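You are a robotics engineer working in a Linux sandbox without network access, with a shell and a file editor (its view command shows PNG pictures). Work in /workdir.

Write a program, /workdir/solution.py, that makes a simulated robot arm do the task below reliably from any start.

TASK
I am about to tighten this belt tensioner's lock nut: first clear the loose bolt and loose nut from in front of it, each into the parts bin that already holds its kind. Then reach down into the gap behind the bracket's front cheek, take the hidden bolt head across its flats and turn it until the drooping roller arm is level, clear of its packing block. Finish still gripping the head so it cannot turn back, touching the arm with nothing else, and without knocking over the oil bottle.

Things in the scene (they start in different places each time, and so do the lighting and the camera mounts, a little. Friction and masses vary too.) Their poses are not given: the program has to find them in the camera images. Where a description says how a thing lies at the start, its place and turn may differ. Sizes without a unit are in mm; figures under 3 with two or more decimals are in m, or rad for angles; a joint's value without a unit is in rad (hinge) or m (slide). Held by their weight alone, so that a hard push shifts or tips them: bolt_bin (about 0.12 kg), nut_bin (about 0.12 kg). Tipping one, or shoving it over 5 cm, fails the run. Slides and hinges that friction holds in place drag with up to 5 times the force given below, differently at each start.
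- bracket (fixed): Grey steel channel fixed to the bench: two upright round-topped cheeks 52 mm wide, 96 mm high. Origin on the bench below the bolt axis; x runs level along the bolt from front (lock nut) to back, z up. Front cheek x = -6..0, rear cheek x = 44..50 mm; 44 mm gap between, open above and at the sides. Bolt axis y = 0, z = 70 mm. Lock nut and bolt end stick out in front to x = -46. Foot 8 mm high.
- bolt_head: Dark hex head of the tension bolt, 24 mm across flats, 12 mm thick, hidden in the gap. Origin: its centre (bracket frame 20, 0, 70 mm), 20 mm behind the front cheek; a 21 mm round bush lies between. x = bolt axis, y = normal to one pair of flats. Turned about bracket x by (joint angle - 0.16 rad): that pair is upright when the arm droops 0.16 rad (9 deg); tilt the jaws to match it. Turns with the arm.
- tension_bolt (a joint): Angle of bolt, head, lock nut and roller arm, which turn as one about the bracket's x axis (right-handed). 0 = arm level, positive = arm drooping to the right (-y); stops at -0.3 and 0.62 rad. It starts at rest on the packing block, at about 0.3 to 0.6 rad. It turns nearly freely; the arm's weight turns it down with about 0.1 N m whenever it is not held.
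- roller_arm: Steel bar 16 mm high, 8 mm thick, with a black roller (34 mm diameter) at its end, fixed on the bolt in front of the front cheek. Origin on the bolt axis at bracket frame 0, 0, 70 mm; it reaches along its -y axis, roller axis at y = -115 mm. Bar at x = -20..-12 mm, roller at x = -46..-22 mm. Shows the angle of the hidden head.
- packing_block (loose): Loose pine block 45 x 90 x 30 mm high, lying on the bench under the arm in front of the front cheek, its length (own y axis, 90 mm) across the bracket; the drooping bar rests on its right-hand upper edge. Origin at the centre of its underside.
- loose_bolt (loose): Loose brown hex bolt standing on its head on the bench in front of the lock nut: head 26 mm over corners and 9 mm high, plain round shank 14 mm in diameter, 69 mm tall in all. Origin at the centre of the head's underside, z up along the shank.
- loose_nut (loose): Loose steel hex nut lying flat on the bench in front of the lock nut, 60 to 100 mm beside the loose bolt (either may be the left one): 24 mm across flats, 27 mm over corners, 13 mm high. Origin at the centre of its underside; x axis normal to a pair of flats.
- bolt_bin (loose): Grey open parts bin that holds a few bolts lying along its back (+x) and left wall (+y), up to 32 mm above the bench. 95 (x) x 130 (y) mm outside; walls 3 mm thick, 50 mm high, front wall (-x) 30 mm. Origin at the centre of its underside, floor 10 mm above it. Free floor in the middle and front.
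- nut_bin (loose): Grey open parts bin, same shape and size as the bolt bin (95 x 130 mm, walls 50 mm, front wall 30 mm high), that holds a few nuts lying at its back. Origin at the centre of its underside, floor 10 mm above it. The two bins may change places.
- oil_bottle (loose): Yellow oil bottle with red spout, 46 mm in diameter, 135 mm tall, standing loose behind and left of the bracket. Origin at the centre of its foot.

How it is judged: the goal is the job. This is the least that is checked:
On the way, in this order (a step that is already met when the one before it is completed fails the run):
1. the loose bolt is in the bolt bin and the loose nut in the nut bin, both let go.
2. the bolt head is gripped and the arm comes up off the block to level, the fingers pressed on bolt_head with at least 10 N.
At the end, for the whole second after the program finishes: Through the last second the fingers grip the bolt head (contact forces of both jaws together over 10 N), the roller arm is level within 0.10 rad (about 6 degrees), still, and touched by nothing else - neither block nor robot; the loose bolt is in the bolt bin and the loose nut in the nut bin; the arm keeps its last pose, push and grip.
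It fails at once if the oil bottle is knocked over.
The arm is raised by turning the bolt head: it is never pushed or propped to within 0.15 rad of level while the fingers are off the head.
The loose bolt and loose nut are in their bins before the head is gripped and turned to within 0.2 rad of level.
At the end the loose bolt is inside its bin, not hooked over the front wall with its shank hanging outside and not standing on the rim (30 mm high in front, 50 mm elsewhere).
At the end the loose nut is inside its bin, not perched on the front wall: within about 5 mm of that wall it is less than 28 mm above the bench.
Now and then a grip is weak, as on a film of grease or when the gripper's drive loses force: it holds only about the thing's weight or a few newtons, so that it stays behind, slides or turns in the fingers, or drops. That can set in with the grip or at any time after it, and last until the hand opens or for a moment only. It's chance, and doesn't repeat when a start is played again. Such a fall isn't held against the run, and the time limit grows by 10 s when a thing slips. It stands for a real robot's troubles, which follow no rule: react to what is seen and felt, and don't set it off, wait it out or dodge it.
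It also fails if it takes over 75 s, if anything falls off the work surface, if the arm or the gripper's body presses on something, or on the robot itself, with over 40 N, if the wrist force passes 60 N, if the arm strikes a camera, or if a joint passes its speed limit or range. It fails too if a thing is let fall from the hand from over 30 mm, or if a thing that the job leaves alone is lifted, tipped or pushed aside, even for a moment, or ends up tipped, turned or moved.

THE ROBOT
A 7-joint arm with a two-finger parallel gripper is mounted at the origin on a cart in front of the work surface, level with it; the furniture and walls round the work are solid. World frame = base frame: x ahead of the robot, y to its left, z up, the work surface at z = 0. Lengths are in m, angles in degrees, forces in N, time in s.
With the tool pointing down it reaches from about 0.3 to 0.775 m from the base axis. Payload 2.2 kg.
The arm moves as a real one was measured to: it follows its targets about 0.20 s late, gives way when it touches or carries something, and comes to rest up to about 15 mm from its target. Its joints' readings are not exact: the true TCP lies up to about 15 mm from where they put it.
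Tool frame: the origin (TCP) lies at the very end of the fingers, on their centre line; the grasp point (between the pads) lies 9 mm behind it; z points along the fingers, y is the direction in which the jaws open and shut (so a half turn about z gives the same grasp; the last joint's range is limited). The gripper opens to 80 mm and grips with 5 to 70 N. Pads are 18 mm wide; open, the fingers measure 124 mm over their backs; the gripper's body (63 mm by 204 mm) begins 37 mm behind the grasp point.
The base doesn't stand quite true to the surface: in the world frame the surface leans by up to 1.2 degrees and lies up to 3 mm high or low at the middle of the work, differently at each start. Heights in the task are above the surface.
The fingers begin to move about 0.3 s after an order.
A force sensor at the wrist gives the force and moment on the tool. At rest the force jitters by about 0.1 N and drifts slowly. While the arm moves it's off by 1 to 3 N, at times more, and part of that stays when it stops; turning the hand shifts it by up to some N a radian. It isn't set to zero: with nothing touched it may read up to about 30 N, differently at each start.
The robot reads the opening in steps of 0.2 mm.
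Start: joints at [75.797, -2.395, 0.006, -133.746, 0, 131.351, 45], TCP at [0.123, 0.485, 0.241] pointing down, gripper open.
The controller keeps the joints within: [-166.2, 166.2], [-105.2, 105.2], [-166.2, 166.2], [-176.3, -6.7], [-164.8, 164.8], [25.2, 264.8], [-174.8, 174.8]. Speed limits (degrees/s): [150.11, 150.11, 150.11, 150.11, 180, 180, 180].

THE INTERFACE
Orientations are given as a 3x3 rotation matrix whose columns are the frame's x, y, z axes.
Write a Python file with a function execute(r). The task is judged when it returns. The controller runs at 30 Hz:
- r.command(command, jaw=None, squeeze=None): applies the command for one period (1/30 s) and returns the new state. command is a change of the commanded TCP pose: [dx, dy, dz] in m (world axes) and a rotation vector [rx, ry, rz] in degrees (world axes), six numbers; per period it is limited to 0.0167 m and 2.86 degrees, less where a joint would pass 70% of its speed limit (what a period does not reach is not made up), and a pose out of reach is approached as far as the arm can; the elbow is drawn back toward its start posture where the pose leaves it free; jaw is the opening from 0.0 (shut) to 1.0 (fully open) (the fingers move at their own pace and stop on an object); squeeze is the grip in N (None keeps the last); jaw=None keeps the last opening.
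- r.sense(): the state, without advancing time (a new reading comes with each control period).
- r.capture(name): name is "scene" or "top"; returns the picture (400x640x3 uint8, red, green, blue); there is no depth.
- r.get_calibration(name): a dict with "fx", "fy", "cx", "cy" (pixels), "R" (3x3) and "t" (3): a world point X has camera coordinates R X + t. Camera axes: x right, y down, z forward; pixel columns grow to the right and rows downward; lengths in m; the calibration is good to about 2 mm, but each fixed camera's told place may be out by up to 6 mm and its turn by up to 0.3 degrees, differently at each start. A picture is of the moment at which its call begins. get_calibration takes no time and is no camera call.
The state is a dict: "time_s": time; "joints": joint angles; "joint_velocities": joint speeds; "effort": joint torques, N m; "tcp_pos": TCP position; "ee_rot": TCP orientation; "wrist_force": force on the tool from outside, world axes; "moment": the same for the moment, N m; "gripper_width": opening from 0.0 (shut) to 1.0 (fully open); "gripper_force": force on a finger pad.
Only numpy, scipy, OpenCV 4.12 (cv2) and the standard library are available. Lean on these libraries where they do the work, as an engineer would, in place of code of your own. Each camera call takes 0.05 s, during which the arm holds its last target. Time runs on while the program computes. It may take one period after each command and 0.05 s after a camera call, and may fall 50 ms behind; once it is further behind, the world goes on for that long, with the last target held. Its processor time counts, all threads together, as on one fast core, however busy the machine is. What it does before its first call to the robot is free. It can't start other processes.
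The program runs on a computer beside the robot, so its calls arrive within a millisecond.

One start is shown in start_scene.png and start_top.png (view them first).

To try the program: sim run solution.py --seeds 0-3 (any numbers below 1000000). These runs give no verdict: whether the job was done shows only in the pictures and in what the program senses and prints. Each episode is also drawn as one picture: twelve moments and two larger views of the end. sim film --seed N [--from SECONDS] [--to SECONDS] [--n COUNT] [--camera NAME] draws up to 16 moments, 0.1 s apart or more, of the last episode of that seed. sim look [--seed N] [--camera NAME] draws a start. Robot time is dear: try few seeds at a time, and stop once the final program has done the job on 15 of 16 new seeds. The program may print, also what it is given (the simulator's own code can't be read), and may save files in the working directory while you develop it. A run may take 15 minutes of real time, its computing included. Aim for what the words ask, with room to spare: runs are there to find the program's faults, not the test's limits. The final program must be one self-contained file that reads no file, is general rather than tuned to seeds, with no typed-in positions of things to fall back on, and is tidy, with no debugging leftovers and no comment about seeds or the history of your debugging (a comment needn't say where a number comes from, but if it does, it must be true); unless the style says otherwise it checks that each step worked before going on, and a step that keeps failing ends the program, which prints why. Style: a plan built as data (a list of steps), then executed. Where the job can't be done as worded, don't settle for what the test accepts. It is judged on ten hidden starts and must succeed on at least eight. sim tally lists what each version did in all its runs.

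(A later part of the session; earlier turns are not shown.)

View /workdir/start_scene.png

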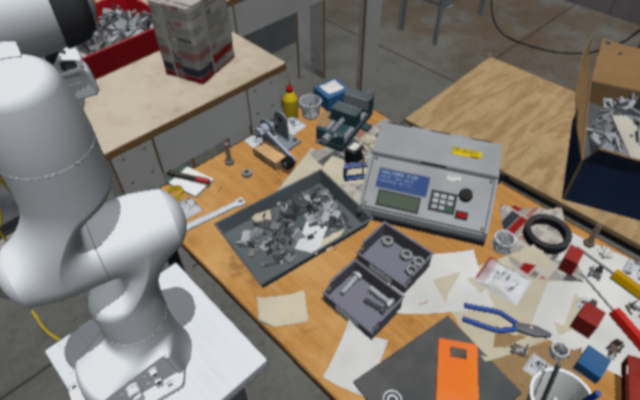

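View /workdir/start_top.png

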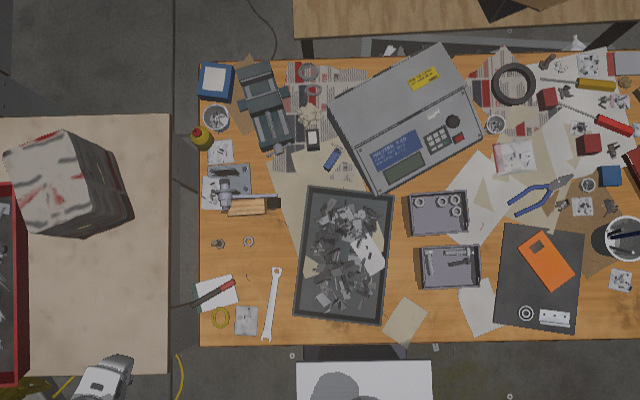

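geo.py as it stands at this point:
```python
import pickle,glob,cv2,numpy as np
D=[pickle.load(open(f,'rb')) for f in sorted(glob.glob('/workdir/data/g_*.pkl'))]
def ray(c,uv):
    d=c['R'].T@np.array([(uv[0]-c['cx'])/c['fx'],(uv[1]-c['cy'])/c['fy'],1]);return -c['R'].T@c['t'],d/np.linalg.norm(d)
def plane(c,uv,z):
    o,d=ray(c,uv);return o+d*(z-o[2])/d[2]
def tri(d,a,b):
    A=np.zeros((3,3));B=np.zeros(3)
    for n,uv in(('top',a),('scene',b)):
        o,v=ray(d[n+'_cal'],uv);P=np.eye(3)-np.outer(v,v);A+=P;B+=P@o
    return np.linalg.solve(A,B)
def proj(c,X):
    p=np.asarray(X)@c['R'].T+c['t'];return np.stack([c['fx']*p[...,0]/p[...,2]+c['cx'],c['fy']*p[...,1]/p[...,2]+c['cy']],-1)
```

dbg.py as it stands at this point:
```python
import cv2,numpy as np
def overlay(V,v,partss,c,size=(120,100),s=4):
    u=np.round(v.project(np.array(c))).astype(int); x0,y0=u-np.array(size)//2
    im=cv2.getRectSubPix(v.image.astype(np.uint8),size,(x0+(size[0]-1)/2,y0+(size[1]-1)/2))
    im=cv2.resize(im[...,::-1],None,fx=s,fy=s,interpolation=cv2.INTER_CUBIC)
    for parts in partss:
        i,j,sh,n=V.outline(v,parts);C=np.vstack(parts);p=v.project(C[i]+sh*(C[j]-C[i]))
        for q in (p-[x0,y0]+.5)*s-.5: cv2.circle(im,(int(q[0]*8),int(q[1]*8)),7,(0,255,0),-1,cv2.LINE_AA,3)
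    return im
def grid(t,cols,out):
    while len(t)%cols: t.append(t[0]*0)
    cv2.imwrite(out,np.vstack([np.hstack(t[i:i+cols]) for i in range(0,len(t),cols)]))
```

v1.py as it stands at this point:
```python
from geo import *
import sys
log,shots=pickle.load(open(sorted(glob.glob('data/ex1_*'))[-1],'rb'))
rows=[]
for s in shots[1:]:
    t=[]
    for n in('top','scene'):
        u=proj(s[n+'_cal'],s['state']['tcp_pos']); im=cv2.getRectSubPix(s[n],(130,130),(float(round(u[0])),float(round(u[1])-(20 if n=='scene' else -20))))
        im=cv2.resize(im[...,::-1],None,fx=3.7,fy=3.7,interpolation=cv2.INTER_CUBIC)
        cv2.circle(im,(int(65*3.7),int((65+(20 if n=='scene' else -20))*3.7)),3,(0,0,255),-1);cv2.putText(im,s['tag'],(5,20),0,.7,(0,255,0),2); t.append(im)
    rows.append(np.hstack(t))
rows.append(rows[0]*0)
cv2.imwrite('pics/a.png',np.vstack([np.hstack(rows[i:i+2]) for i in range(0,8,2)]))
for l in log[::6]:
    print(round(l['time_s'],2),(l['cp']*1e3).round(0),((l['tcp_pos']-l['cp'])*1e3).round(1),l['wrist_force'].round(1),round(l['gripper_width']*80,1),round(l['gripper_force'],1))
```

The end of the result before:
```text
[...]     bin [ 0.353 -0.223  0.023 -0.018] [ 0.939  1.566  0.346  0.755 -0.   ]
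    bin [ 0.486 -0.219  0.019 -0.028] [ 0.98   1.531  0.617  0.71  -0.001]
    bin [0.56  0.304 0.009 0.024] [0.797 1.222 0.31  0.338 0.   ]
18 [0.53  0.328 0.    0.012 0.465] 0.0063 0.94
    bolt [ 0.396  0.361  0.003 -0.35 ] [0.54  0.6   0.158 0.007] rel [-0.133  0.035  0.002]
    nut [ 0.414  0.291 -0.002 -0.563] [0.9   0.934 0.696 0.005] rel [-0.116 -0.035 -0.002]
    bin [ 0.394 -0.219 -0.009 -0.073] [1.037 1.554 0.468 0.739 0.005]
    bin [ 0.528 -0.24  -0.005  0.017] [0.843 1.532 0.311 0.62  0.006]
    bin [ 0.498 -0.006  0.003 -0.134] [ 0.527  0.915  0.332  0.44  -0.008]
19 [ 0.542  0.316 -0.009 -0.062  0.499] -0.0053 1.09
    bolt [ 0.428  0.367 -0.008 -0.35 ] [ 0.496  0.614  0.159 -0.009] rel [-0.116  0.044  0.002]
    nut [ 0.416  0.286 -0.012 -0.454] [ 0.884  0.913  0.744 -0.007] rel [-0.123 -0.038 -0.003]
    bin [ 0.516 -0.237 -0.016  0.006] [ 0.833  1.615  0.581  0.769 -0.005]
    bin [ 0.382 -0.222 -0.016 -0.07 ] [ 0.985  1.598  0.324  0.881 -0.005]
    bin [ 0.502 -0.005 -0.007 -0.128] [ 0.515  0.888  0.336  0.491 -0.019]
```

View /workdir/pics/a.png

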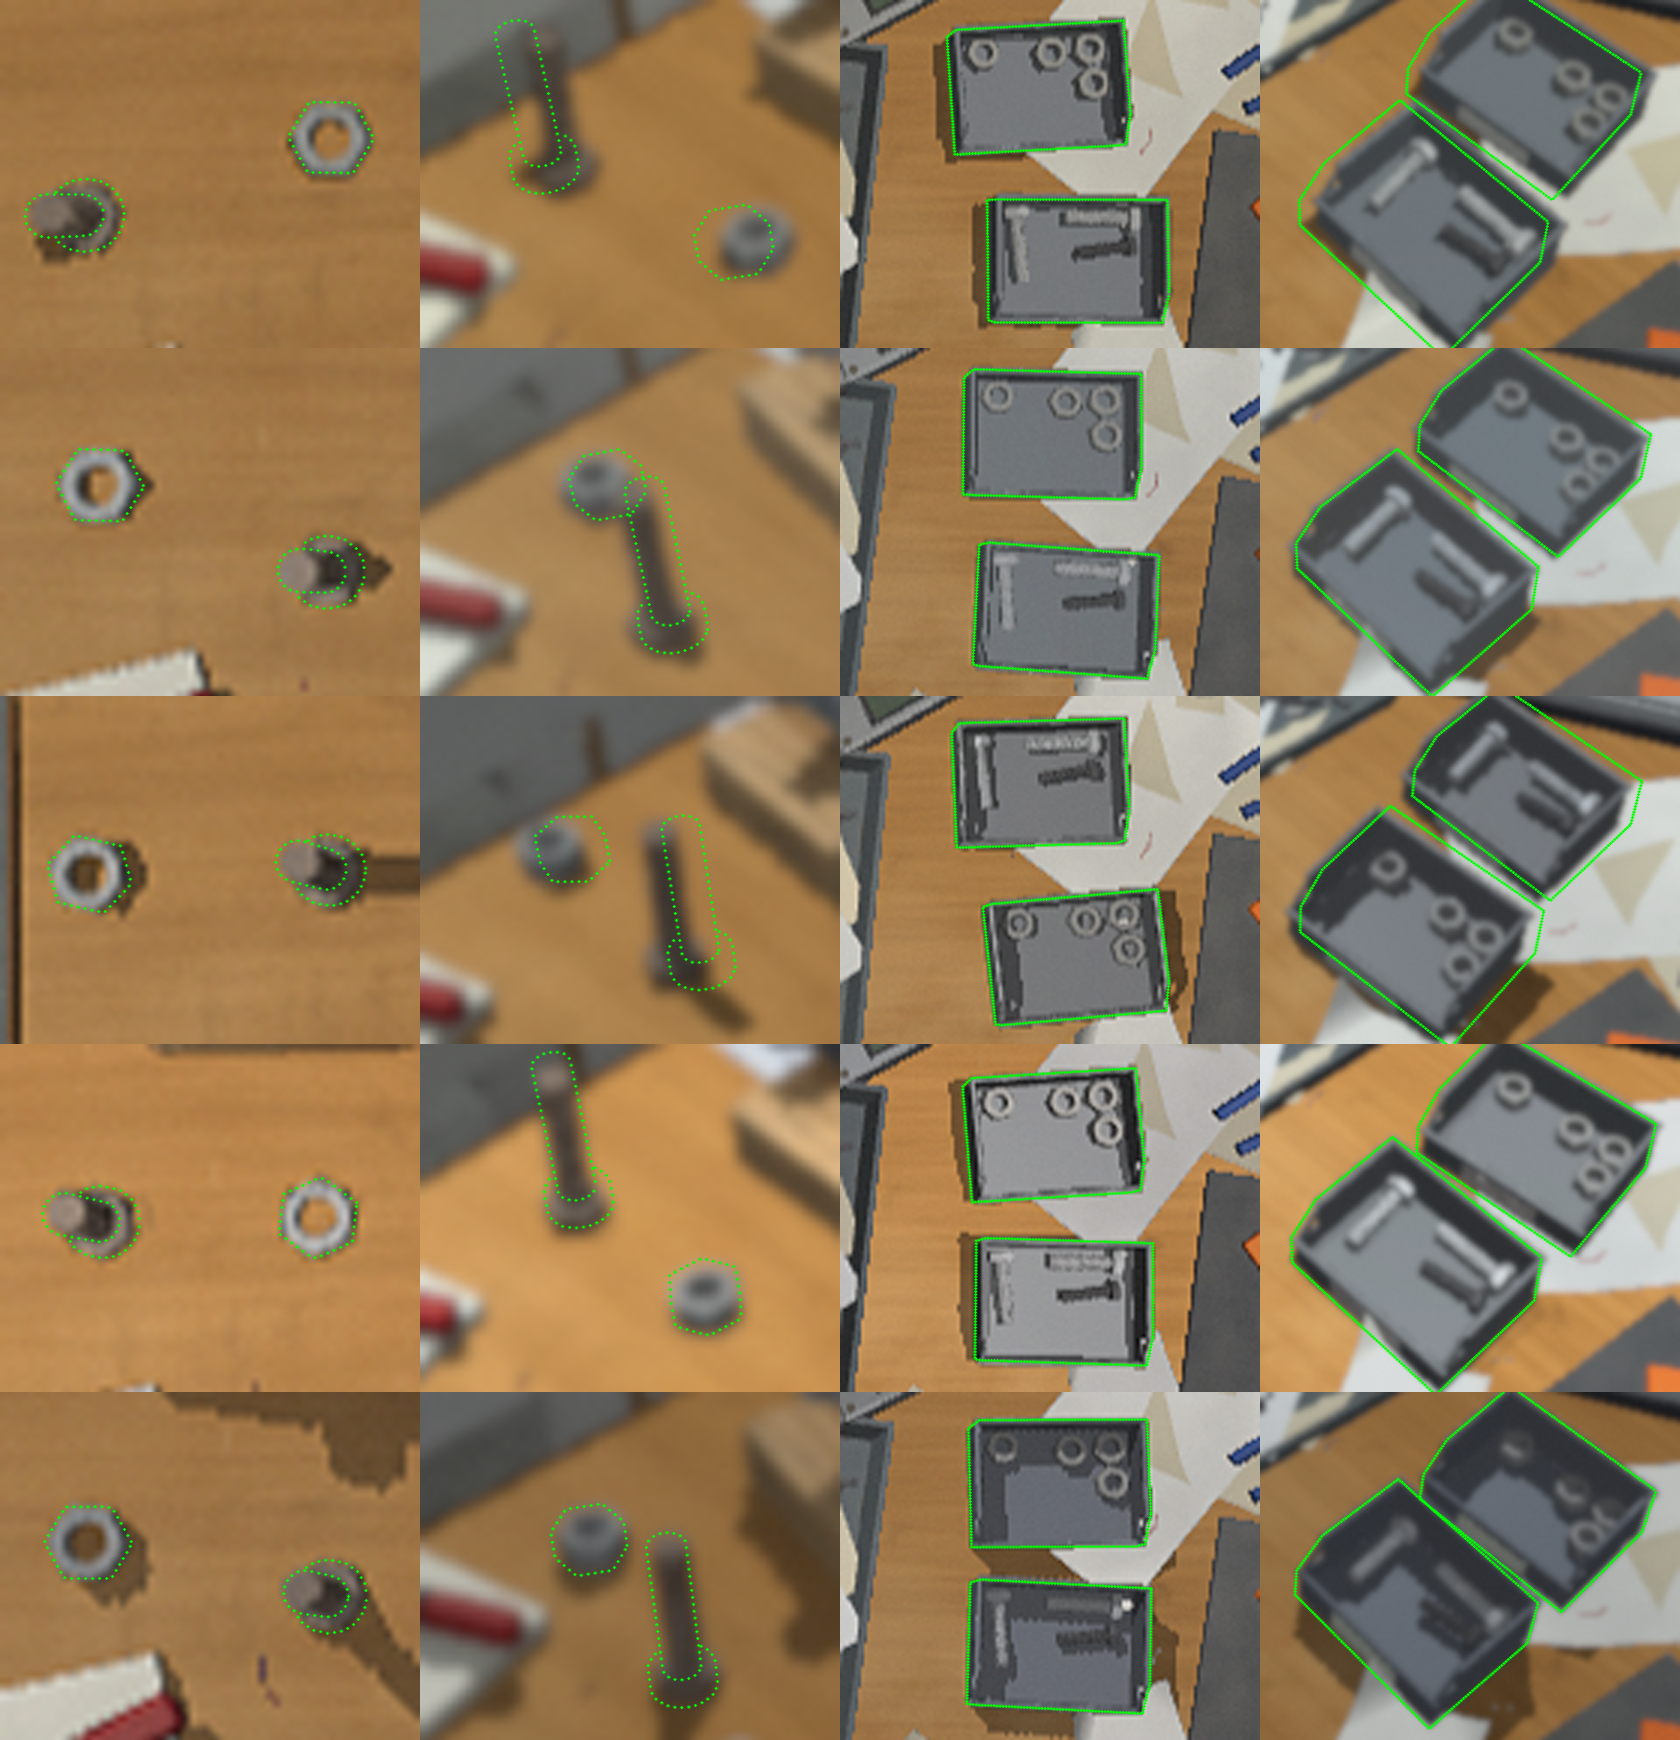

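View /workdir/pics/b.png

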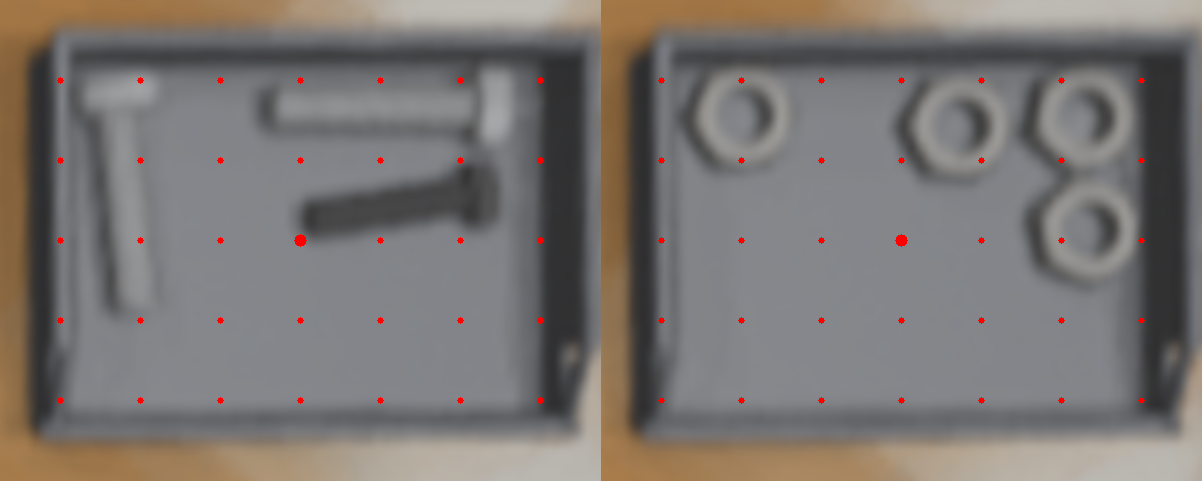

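```bash
cd /workdir; cat > lib1.py <<'E'
import numpy as np, pickle, time, collections
from scipy.spatial.transform import Rotation as Rot
exec(open('/workdir/vis.py').read())
DOWN=np.diag([1.,-1,-1])
def rv(A,B): return Rot.from_matrix(A@B.T).as_rotvec()
class Arm:
    def __init__(s,r):
        s.r=r; s.s=r.sense(); s.p=s.s['tcp_pos'].copy(); s.R=s.s['ee_rot'].copy(); s.log=[]; s.shots=[]
        s.h=collections.deque([(s.p,s.R)]*6,6)
    def step(s,p=None,R=None,g=.06,**k):
        p=s.p if p is None else p; R=s.R if R is None else R
        ep=np.mean([h[0] for h in list(s.h)[:2]],0)-s.s['tcp_pos']; er=rv(s.h[0][1],s.s['ee_rot'])
        s.s=s.r.command(np.r_[p-s.p+g*ep,np.degrees(rv(R,s.R)+g*er)],**k); s.p=p.copy(); s.R=R.copy(); s.h.append((s.p,s.R))
        s.log.append(dict(s.s,cp=s.p,cR=s.R))
    def move(s,p,R=None,v=.3,w=60):
        p=np.array(p,float);R=s.R if R is None else R; p0=s.p;R0=s.R; q=rv(R,R0)
        n=int(30*max(np.linalg.norm(p-p0)/v,np.degrees(np.linalg.norm(q))/w,.2)*1.5)+1
        for i in range(1,n+1):
            u=i/n;u=u*u*(3-2*u); s.step(p0+u*(p-p0),Rot.from_rotvec(u*q).as_matrix()@R0)
    def wait(s,t,**k):
        for i in range(int(t*30)): s.step(**k)
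    def probe(s,d,dist,v=.015,F=6):
        d=np.array(d,float);f0=np.mean([l['wrist_force'] for l in s.log[-5:]],0)
        for i in range(int(dist/v*30)):
            s.step(s.p+d*v/30,g=0)
            if np.linalg.norm(s.s['wrist_force']-f0)>F: break
        s.wait(.4,g=0); print('probe',i,s.s['tcp_pos'].round(4),s.p.round(4),(s.s['wrist_force']-f0).round(1))
    def shot(s,tag):
        s.shots.append(dict(tag=tag,state=s.s,top=s.r.capture('top'),scene=s.r.capture('scene'),top_cal=s.r.get_calibration('top'),scene_cal=s.r.get_calibration('scene')))
        print(tag,round(s.s['time_s'],2),((s.s['tcp_pos']-s.p)*1e3).round(1),np.degrees(rv(s.s['ee_rot'],s.R)).round(2),s.s['wrist_force'].round(1),s.s['joints'].round(0))
E
cat > ex2.py <<'E'
exec(open('/workdir/lib1.py').read())
def execute(r):
    a=Arm(r); a.shot('start'); d=a.shots[0]
    top=View(d['top'],d['top_cal']); b=find_bracket(top)[0]; print(b)
    Y=lambda y:turn('z',np.radians(y))@DOWN
    a.move([.33,.28,.22],DOWN); a.move([.33,.28,.061],turn('x',-.16)@DOWN); a.wait(.6); a.shot('y0')
    a.probe([0,1,0],.07); a.shot('touch0'); a.move([.33,.28,.061]); a.move([.40,.27,.13],Y(0))
    a.wait(.6); a.shot('h0')
    for y in(60,90,135):
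        a.move([.40,.27,.13],Y(y)); a.wait(.6); a.shot('h%d'%y)
    a.move([.33,.27,.13],Y(179)); a.move([.33,.28,.061],turn('x',-.16)@Y(180)); a.wait(.6); a.shot('y180')
    a.probe([0,1,0],.07); a.shot('touch180'); a.move([.33,.28,.061]); a.move([.36,.27,.14],Y(150))
    a.move([.37,-.2,.12],Y(60)); a.wait(.6); a.shot('bin60')
    a.move([.5,-.2,.12],Y(0)); a.wait(.6); a.shot('bin0')
    pickle.dump((a.log,a.shots),open('/workdir/data/ex2_%d.pkl'%time.time_ns(),'wb'))
E
sim run ex2.py --seeds 3; cat > v1.py <<'E'
from geo import *
from dbg import grid
import sys
log,shots=pickle.load(open(sorted(glob.glob('data/ex2_*'))[-1],'rb'))
t=[]
for s in shots[1:]:
    for n in('top','scene'):
        u=proj(s[n+'_cal'],s['state']['tcp_pos']); im=cv2.getRectSubPix(s[n],(140,140),(float(round(u[0])),float(round(u[1])-(25 if n=='scene' else 0))))
        im=cv2.resize(im[...,::-1],None,fx=2.8,fy=2.8,interpolation=cv2.INTER_CUBIC)
        cv2.circle(im,(int(70*2.8),int((70+(25 if n=='scene' else 0))*2.8)),3,(0,0,255),-1);cv2.putText(im,s['tag'],(5,20),0,.7,(0,255,0),2); t.append(im)
grid(t,4,'pics/a.png')
E
python3 v1.py
```

View /workdir/pics/a.png

```text
seed 3: ran (26.48 s, 0.38 s of it while the program computed)
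  peaks (forces smoothed over 0.04 s; joint_speed as a share of its limit): {'wrist_N': 6.98, 'joint_speed': 0.35}
  printed:
    start 0.0 [0. 0. 0.] [0. 0. 0.] [ 7.  -0.   0.7] [  76.   -2.    0. -134.    0.  131.   45.]
    [0.55329395 0.29868153 0.         0.11239897 0.41335047]
    y0 3.73 [  5.9   3.3 -14.1] [-0.29 -0.16 -0.12] [ 6.9 -0.5  0.3] [  48.   17.   -7. -143.  -12.  154.   98.]
    probe 59 [0.3343 0.3019 0.0564] [0.33  0.31  0.061] [-1.  -6.4  2.2]
    touch0 6.23 [ 4.3 -8.1 -4.6] [ 0.15 -0.64  0.4 ] [ 5.9 -6.9  2.4] [  49.   17.   -6. -142.  -12.  153.   99.]
    h0 7.77 [0.7 1.5 8.9] [ 0.27 -0.28  0.16] [ 6.8 -0.4  0.2] [  38.    7.   -4. -141.    1.  148.   78.]
    h60 9.97 [-0.8 -0.4 -0. ] [0.02 0.13 1.29] [ 7.  -0.5  0.3] [  33.    8.    1. -141.   -0.  149.   18.]
    h90 11.43 [ 0.5 -0.5 -0. ] [0.18 0.01 0.99] [ 6.8 -0.2  0.1] [  31.    8.    3. -141.   -0.  149.  -12.]
    h135 13.27 [ 0.4 -0.2 -0.1] [0.2  0.01 1.27] [ 6.6  0.1 -0.1] [  29.    8.    5. -141.   -1.  149.  -57.]
    y180 15.43 [-0.5  1.1 -7.3] [0.39 0.43 0.72] [ 6.8 -0.4  0. ] [  38.   16.    3. -145.  -16.  153.  -80.]
    probe 79 [0.3334 0.3106 0.0556] [0.33  0.32  0.061] [-0.8 -6.6  1.9]
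    touch180 18.6 [ 3.4 -9.4 -5.4] [-0.16 -0.69  0.72] [ 6.1 -6.8  1.7] [  46.   18.   -2. -141.  -14.  152.  -79.]
    bin60 22.8 [ 3.3 -3.7 -4.6] [-0.65  0.08 -0.51] [ 7.1 -0.3  0.3] [  -9.    3.  -20. -152.    1.  155.  -43.]
    bin0 25.03 [ 6.9  0.6 -4.6] [ 0.39  0.04 -1.53] [ 7.1 -0.1  0.4] [ -11.   18.  -10. -128.    6.  146.   20.]
seed 3 drawn, picture: /workdir/pics/film_22_3.png
1 run
```

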